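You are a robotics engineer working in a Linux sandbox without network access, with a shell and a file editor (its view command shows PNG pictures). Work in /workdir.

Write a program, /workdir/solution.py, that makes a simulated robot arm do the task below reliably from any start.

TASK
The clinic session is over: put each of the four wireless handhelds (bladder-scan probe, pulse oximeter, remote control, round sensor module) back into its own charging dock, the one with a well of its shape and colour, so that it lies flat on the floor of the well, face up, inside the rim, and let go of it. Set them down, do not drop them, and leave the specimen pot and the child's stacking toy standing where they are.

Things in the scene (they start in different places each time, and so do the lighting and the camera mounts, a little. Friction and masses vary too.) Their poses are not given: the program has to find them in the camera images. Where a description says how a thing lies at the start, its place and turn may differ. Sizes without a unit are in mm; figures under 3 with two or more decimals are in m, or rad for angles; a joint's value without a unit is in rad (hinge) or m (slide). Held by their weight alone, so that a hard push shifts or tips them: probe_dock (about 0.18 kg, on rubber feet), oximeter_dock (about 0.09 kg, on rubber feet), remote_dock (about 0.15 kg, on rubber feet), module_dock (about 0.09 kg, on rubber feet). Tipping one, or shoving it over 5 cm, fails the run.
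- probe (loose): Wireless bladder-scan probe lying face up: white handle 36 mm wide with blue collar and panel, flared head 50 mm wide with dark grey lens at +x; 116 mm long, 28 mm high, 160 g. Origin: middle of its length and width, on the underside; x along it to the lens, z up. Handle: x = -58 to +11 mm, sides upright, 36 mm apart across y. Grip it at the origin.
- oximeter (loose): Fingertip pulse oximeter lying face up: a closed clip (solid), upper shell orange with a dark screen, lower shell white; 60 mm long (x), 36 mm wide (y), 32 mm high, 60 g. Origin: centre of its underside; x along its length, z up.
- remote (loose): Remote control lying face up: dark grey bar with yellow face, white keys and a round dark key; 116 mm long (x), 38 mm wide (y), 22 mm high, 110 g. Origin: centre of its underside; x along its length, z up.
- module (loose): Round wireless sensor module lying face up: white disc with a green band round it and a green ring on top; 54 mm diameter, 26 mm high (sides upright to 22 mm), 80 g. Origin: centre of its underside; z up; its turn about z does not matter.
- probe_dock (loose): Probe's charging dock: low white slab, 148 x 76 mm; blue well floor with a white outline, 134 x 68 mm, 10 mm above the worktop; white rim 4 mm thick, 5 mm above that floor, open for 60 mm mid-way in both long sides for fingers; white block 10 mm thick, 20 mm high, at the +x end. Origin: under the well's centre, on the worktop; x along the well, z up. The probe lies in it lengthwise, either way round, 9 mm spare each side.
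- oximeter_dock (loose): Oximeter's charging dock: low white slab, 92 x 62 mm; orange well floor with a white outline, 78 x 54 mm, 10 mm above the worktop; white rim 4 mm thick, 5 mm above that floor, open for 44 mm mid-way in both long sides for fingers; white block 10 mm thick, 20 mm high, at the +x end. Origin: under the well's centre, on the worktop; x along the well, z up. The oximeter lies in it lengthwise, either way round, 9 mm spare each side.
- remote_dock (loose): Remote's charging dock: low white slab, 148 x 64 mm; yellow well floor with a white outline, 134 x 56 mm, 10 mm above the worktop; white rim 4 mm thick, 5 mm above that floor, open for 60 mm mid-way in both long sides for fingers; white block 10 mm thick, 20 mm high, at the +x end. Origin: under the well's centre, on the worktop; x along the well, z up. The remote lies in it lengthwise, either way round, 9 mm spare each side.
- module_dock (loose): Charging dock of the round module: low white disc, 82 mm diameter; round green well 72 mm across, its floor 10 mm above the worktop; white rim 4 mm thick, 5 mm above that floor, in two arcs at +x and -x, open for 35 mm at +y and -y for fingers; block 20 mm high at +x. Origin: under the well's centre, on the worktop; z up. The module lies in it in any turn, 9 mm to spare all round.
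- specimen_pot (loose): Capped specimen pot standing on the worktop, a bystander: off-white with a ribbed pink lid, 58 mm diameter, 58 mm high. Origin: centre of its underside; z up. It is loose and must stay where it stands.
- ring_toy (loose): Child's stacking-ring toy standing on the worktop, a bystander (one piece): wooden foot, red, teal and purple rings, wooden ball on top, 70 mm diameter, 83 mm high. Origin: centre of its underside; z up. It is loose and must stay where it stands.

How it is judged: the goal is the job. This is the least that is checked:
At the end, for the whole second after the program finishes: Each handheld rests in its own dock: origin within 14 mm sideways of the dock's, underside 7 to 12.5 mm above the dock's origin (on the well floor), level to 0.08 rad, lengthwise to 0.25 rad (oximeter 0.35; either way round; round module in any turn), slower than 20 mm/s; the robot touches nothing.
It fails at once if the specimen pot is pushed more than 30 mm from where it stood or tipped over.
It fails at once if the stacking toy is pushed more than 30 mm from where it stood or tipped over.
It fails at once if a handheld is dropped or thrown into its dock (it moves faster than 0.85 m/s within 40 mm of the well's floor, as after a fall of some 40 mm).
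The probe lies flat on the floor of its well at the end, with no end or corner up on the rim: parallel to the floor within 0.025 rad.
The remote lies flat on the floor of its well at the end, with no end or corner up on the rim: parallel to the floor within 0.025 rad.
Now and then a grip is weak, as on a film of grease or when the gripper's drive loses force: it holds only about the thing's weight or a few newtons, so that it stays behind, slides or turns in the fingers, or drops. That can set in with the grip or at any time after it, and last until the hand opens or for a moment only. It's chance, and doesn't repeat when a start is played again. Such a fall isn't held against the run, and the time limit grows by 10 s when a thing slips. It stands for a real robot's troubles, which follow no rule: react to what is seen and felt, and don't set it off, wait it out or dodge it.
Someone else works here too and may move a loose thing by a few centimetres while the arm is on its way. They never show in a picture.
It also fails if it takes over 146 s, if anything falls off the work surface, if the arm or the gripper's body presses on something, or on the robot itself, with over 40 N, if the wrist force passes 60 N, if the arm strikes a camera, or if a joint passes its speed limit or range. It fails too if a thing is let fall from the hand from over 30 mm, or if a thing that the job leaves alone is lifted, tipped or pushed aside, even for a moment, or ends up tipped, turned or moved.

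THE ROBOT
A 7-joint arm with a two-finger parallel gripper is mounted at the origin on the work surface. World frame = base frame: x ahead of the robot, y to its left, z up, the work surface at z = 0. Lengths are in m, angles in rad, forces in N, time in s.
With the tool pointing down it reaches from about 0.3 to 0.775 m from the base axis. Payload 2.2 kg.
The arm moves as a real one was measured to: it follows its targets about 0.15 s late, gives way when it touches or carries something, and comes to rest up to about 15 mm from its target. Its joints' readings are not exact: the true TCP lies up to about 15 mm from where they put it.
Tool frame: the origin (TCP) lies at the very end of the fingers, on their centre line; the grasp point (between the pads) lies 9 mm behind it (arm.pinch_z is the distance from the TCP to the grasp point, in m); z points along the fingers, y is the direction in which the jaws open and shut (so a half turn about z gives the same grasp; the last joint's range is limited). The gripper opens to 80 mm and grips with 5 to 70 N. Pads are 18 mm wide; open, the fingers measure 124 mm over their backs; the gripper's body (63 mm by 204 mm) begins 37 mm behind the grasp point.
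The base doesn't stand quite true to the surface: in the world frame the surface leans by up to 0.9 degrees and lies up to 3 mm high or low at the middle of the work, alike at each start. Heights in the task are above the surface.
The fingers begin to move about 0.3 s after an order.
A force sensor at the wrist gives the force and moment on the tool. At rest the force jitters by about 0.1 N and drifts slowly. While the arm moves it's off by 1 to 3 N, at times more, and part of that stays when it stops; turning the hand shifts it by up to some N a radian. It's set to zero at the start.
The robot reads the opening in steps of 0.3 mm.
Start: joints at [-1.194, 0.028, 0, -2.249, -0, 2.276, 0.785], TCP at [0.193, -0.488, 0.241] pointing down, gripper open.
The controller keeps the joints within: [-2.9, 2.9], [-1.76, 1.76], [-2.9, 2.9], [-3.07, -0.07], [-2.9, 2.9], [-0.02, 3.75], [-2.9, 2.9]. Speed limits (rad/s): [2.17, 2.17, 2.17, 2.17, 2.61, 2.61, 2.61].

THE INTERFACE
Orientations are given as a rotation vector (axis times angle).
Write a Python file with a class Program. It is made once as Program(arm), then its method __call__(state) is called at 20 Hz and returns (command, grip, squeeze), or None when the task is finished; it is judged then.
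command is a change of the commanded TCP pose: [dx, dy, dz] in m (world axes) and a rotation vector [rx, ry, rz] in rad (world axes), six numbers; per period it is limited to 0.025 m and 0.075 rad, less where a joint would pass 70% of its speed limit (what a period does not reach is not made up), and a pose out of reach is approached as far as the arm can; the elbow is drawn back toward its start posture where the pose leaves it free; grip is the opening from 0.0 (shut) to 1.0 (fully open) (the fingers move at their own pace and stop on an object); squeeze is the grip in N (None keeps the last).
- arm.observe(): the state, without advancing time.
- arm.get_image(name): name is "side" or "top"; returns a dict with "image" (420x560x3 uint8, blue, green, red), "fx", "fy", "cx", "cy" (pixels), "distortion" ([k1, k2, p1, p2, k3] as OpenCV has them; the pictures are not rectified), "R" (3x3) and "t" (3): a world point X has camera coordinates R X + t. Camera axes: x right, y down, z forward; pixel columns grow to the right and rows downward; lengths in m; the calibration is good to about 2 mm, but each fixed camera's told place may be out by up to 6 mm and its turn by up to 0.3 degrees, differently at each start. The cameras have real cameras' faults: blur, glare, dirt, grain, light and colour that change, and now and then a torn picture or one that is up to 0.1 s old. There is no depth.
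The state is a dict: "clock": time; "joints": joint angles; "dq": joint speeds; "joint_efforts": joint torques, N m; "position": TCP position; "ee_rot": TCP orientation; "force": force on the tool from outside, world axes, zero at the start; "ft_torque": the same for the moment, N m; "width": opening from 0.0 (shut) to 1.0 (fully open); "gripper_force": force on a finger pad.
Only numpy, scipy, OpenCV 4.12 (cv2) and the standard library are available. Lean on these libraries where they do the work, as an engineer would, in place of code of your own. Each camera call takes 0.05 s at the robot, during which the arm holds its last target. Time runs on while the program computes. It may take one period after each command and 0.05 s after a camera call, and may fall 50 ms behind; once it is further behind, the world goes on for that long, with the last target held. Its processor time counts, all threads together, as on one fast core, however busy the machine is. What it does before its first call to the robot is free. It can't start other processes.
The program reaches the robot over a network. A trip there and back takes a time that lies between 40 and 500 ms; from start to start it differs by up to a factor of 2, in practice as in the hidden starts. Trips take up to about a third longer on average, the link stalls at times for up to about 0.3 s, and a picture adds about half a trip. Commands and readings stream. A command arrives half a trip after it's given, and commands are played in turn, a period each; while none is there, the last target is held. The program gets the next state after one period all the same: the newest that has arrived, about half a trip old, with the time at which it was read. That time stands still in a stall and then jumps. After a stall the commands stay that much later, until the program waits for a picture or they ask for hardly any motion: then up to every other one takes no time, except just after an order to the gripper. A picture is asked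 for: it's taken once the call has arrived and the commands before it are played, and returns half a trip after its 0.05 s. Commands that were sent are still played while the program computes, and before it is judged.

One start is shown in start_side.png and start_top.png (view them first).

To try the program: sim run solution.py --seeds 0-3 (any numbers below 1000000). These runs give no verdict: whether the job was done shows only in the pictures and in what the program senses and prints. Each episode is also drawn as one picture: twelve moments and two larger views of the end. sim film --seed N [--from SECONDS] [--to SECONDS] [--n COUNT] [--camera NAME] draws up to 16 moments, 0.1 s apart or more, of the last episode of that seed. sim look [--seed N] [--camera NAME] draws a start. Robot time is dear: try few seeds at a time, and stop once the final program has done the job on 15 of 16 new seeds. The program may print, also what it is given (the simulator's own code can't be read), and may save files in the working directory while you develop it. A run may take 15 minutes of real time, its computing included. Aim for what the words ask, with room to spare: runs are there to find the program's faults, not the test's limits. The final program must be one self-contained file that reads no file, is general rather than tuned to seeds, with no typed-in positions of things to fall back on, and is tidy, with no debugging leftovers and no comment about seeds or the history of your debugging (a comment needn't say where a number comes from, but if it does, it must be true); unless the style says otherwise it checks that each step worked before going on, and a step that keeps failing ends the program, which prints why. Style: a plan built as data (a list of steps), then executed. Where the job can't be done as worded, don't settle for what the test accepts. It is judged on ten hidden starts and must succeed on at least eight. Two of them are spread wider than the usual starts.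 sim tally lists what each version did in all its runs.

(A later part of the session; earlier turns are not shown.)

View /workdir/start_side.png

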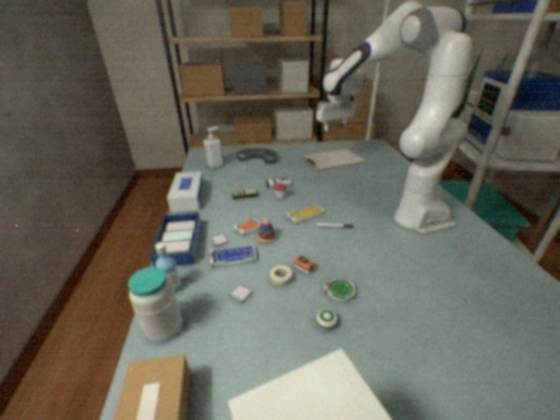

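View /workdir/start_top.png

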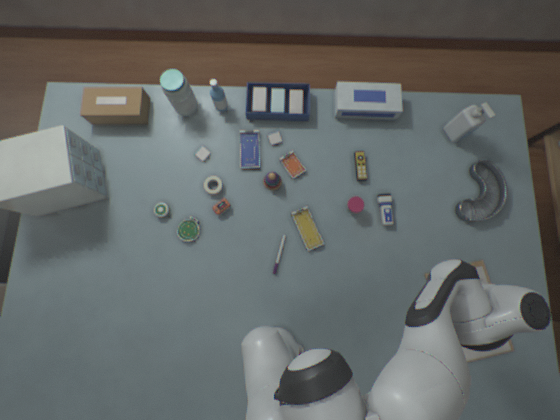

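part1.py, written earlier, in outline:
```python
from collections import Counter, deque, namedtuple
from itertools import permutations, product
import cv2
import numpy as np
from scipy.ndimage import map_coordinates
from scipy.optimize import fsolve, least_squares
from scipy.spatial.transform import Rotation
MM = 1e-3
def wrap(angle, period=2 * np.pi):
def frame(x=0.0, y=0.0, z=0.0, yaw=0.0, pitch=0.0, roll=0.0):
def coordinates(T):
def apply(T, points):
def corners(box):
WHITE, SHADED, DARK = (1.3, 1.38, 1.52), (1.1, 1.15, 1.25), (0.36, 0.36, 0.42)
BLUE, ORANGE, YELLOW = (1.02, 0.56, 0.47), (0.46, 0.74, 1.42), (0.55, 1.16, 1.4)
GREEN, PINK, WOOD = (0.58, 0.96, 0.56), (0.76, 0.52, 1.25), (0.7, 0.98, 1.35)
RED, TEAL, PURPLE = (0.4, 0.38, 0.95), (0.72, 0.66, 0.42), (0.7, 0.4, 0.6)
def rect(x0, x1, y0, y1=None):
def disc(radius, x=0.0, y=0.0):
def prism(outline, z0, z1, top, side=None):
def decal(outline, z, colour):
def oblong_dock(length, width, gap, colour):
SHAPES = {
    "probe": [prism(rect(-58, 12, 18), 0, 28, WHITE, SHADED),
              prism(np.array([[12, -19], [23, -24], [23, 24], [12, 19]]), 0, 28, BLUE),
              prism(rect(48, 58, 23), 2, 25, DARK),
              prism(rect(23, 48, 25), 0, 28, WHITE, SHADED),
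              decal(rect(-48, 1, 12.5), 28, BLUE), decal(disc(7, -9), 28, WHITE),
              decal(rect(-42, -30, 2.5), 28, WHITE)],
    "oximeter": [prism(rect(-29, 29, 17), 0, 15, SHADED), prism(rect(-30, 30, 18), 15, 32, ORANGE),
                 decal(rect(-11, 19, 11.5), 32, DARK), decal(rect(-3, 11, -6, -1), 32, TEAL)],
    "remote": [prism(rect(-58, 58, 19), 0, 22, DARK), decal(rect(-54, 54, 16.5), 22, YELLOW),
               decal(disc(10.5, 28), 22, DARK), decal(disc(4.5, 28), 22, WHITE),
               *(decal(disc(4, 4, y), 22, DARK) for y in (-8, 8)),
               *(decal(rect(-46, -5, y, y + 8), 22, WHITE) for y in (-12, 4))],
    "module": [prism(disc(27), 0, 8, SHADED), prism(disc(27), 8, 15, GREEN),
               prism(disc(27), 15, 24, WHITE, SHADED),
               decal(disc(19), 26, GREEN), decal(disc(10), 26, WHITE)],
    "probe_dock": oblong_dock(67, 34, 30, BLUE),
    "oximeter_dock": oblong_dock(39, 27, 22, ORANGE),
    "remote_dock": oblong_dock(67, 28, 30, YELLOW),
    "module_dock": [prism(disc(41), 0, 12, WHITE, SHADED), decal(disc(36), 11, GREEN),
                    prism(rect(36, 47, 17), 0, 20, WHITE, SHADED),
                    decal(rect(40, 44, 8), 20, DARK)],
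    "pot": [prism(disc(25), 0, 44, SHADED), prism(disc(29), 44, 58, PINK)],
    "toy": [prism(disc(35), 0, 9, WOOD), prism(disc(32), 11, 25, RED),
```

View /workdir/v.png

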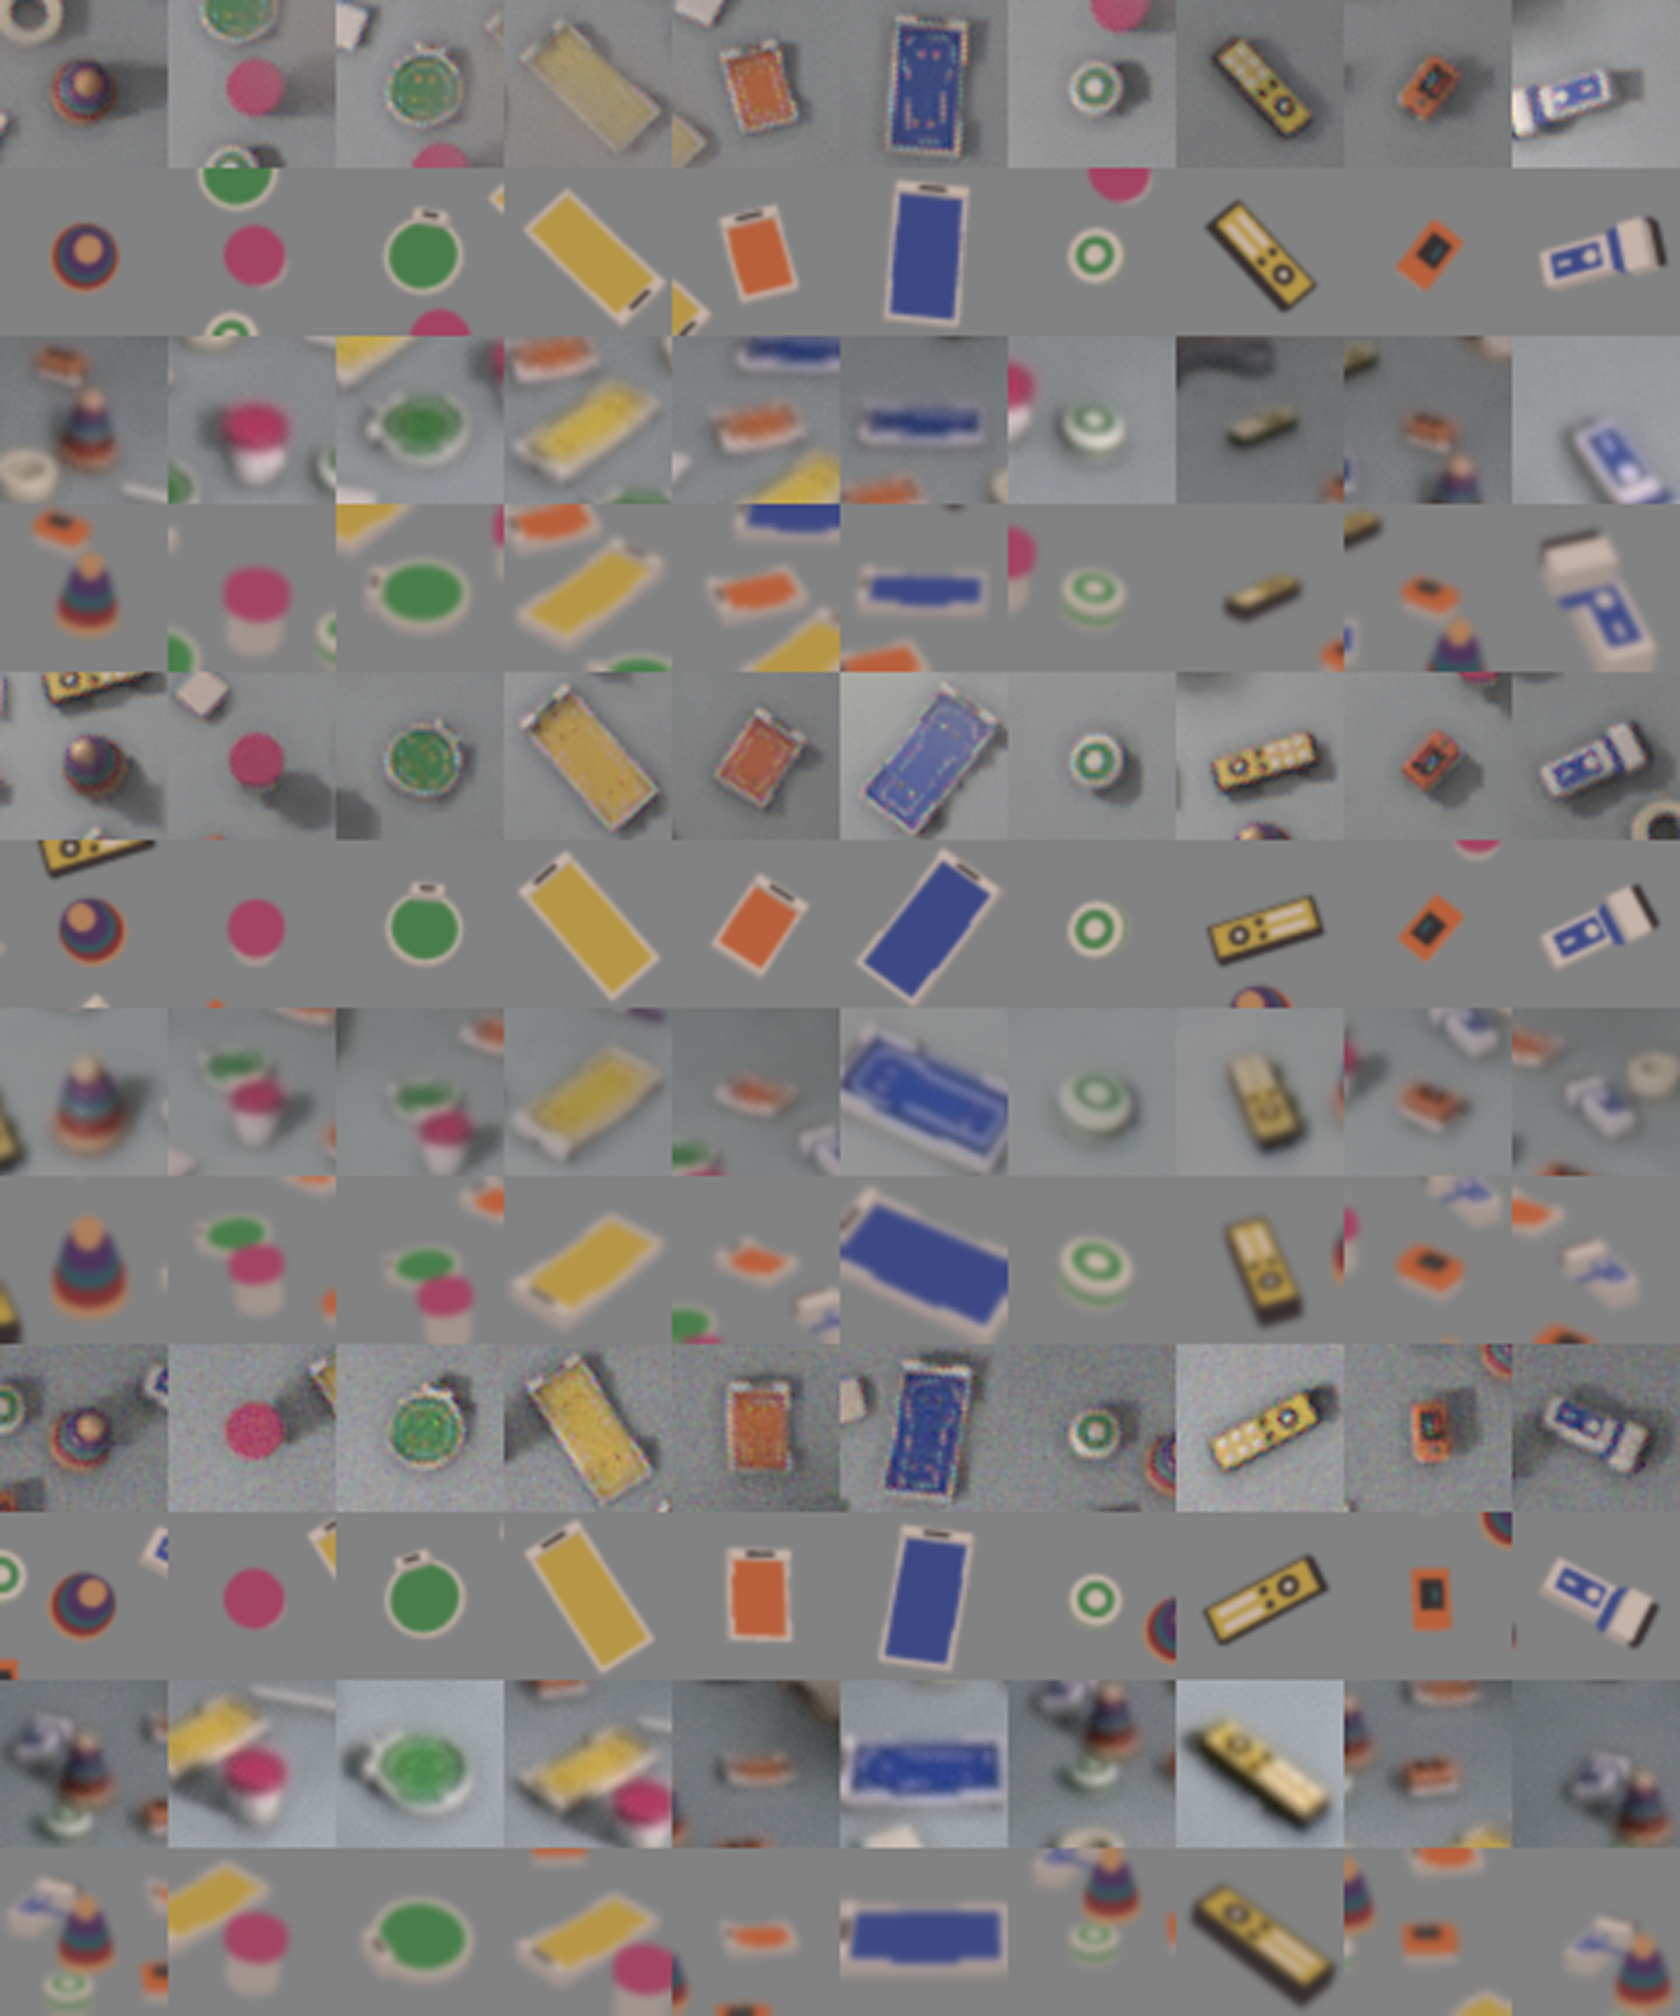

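```bash
cd /workdir; python3 - <<'E'
from part1 import *
import pickle
S=pickle.load(open('data/scenes.pkl','rb')); rows=[]
for n,ids in (('toy',(1,5,11,3)),('module',(5,1,7,0)),('probe',(11,2,7,0)),('module_dock',(11,10,7,6)),('oximeter',(8,2,1,3))):
    r=[]
    for i in ids:
        ims=pickle.load(open(f'data/s{i}.pkl','rb')); cell=Calibration({'top':ims[0],'side':ims[1]}).cell
        img=np.mean([m['image'] for m in ims[1::2]],0); uv=cell.mark('side',n,S[i][n])
        c=cv2.warpAffine(img,np.array([[7,0,180-7*uv[0]],[0,7,150-7*uv[1]]]),(360,300),flags=cv2.INTER_CUBIC)
        r.append(np.clip(c*125/np.median(c),0,255))
    rows.append(np.hstack(r))
cv2.imwrite('v.png',np.uint8(np.vstack(rows)))
E
```

View /workdir/v.png

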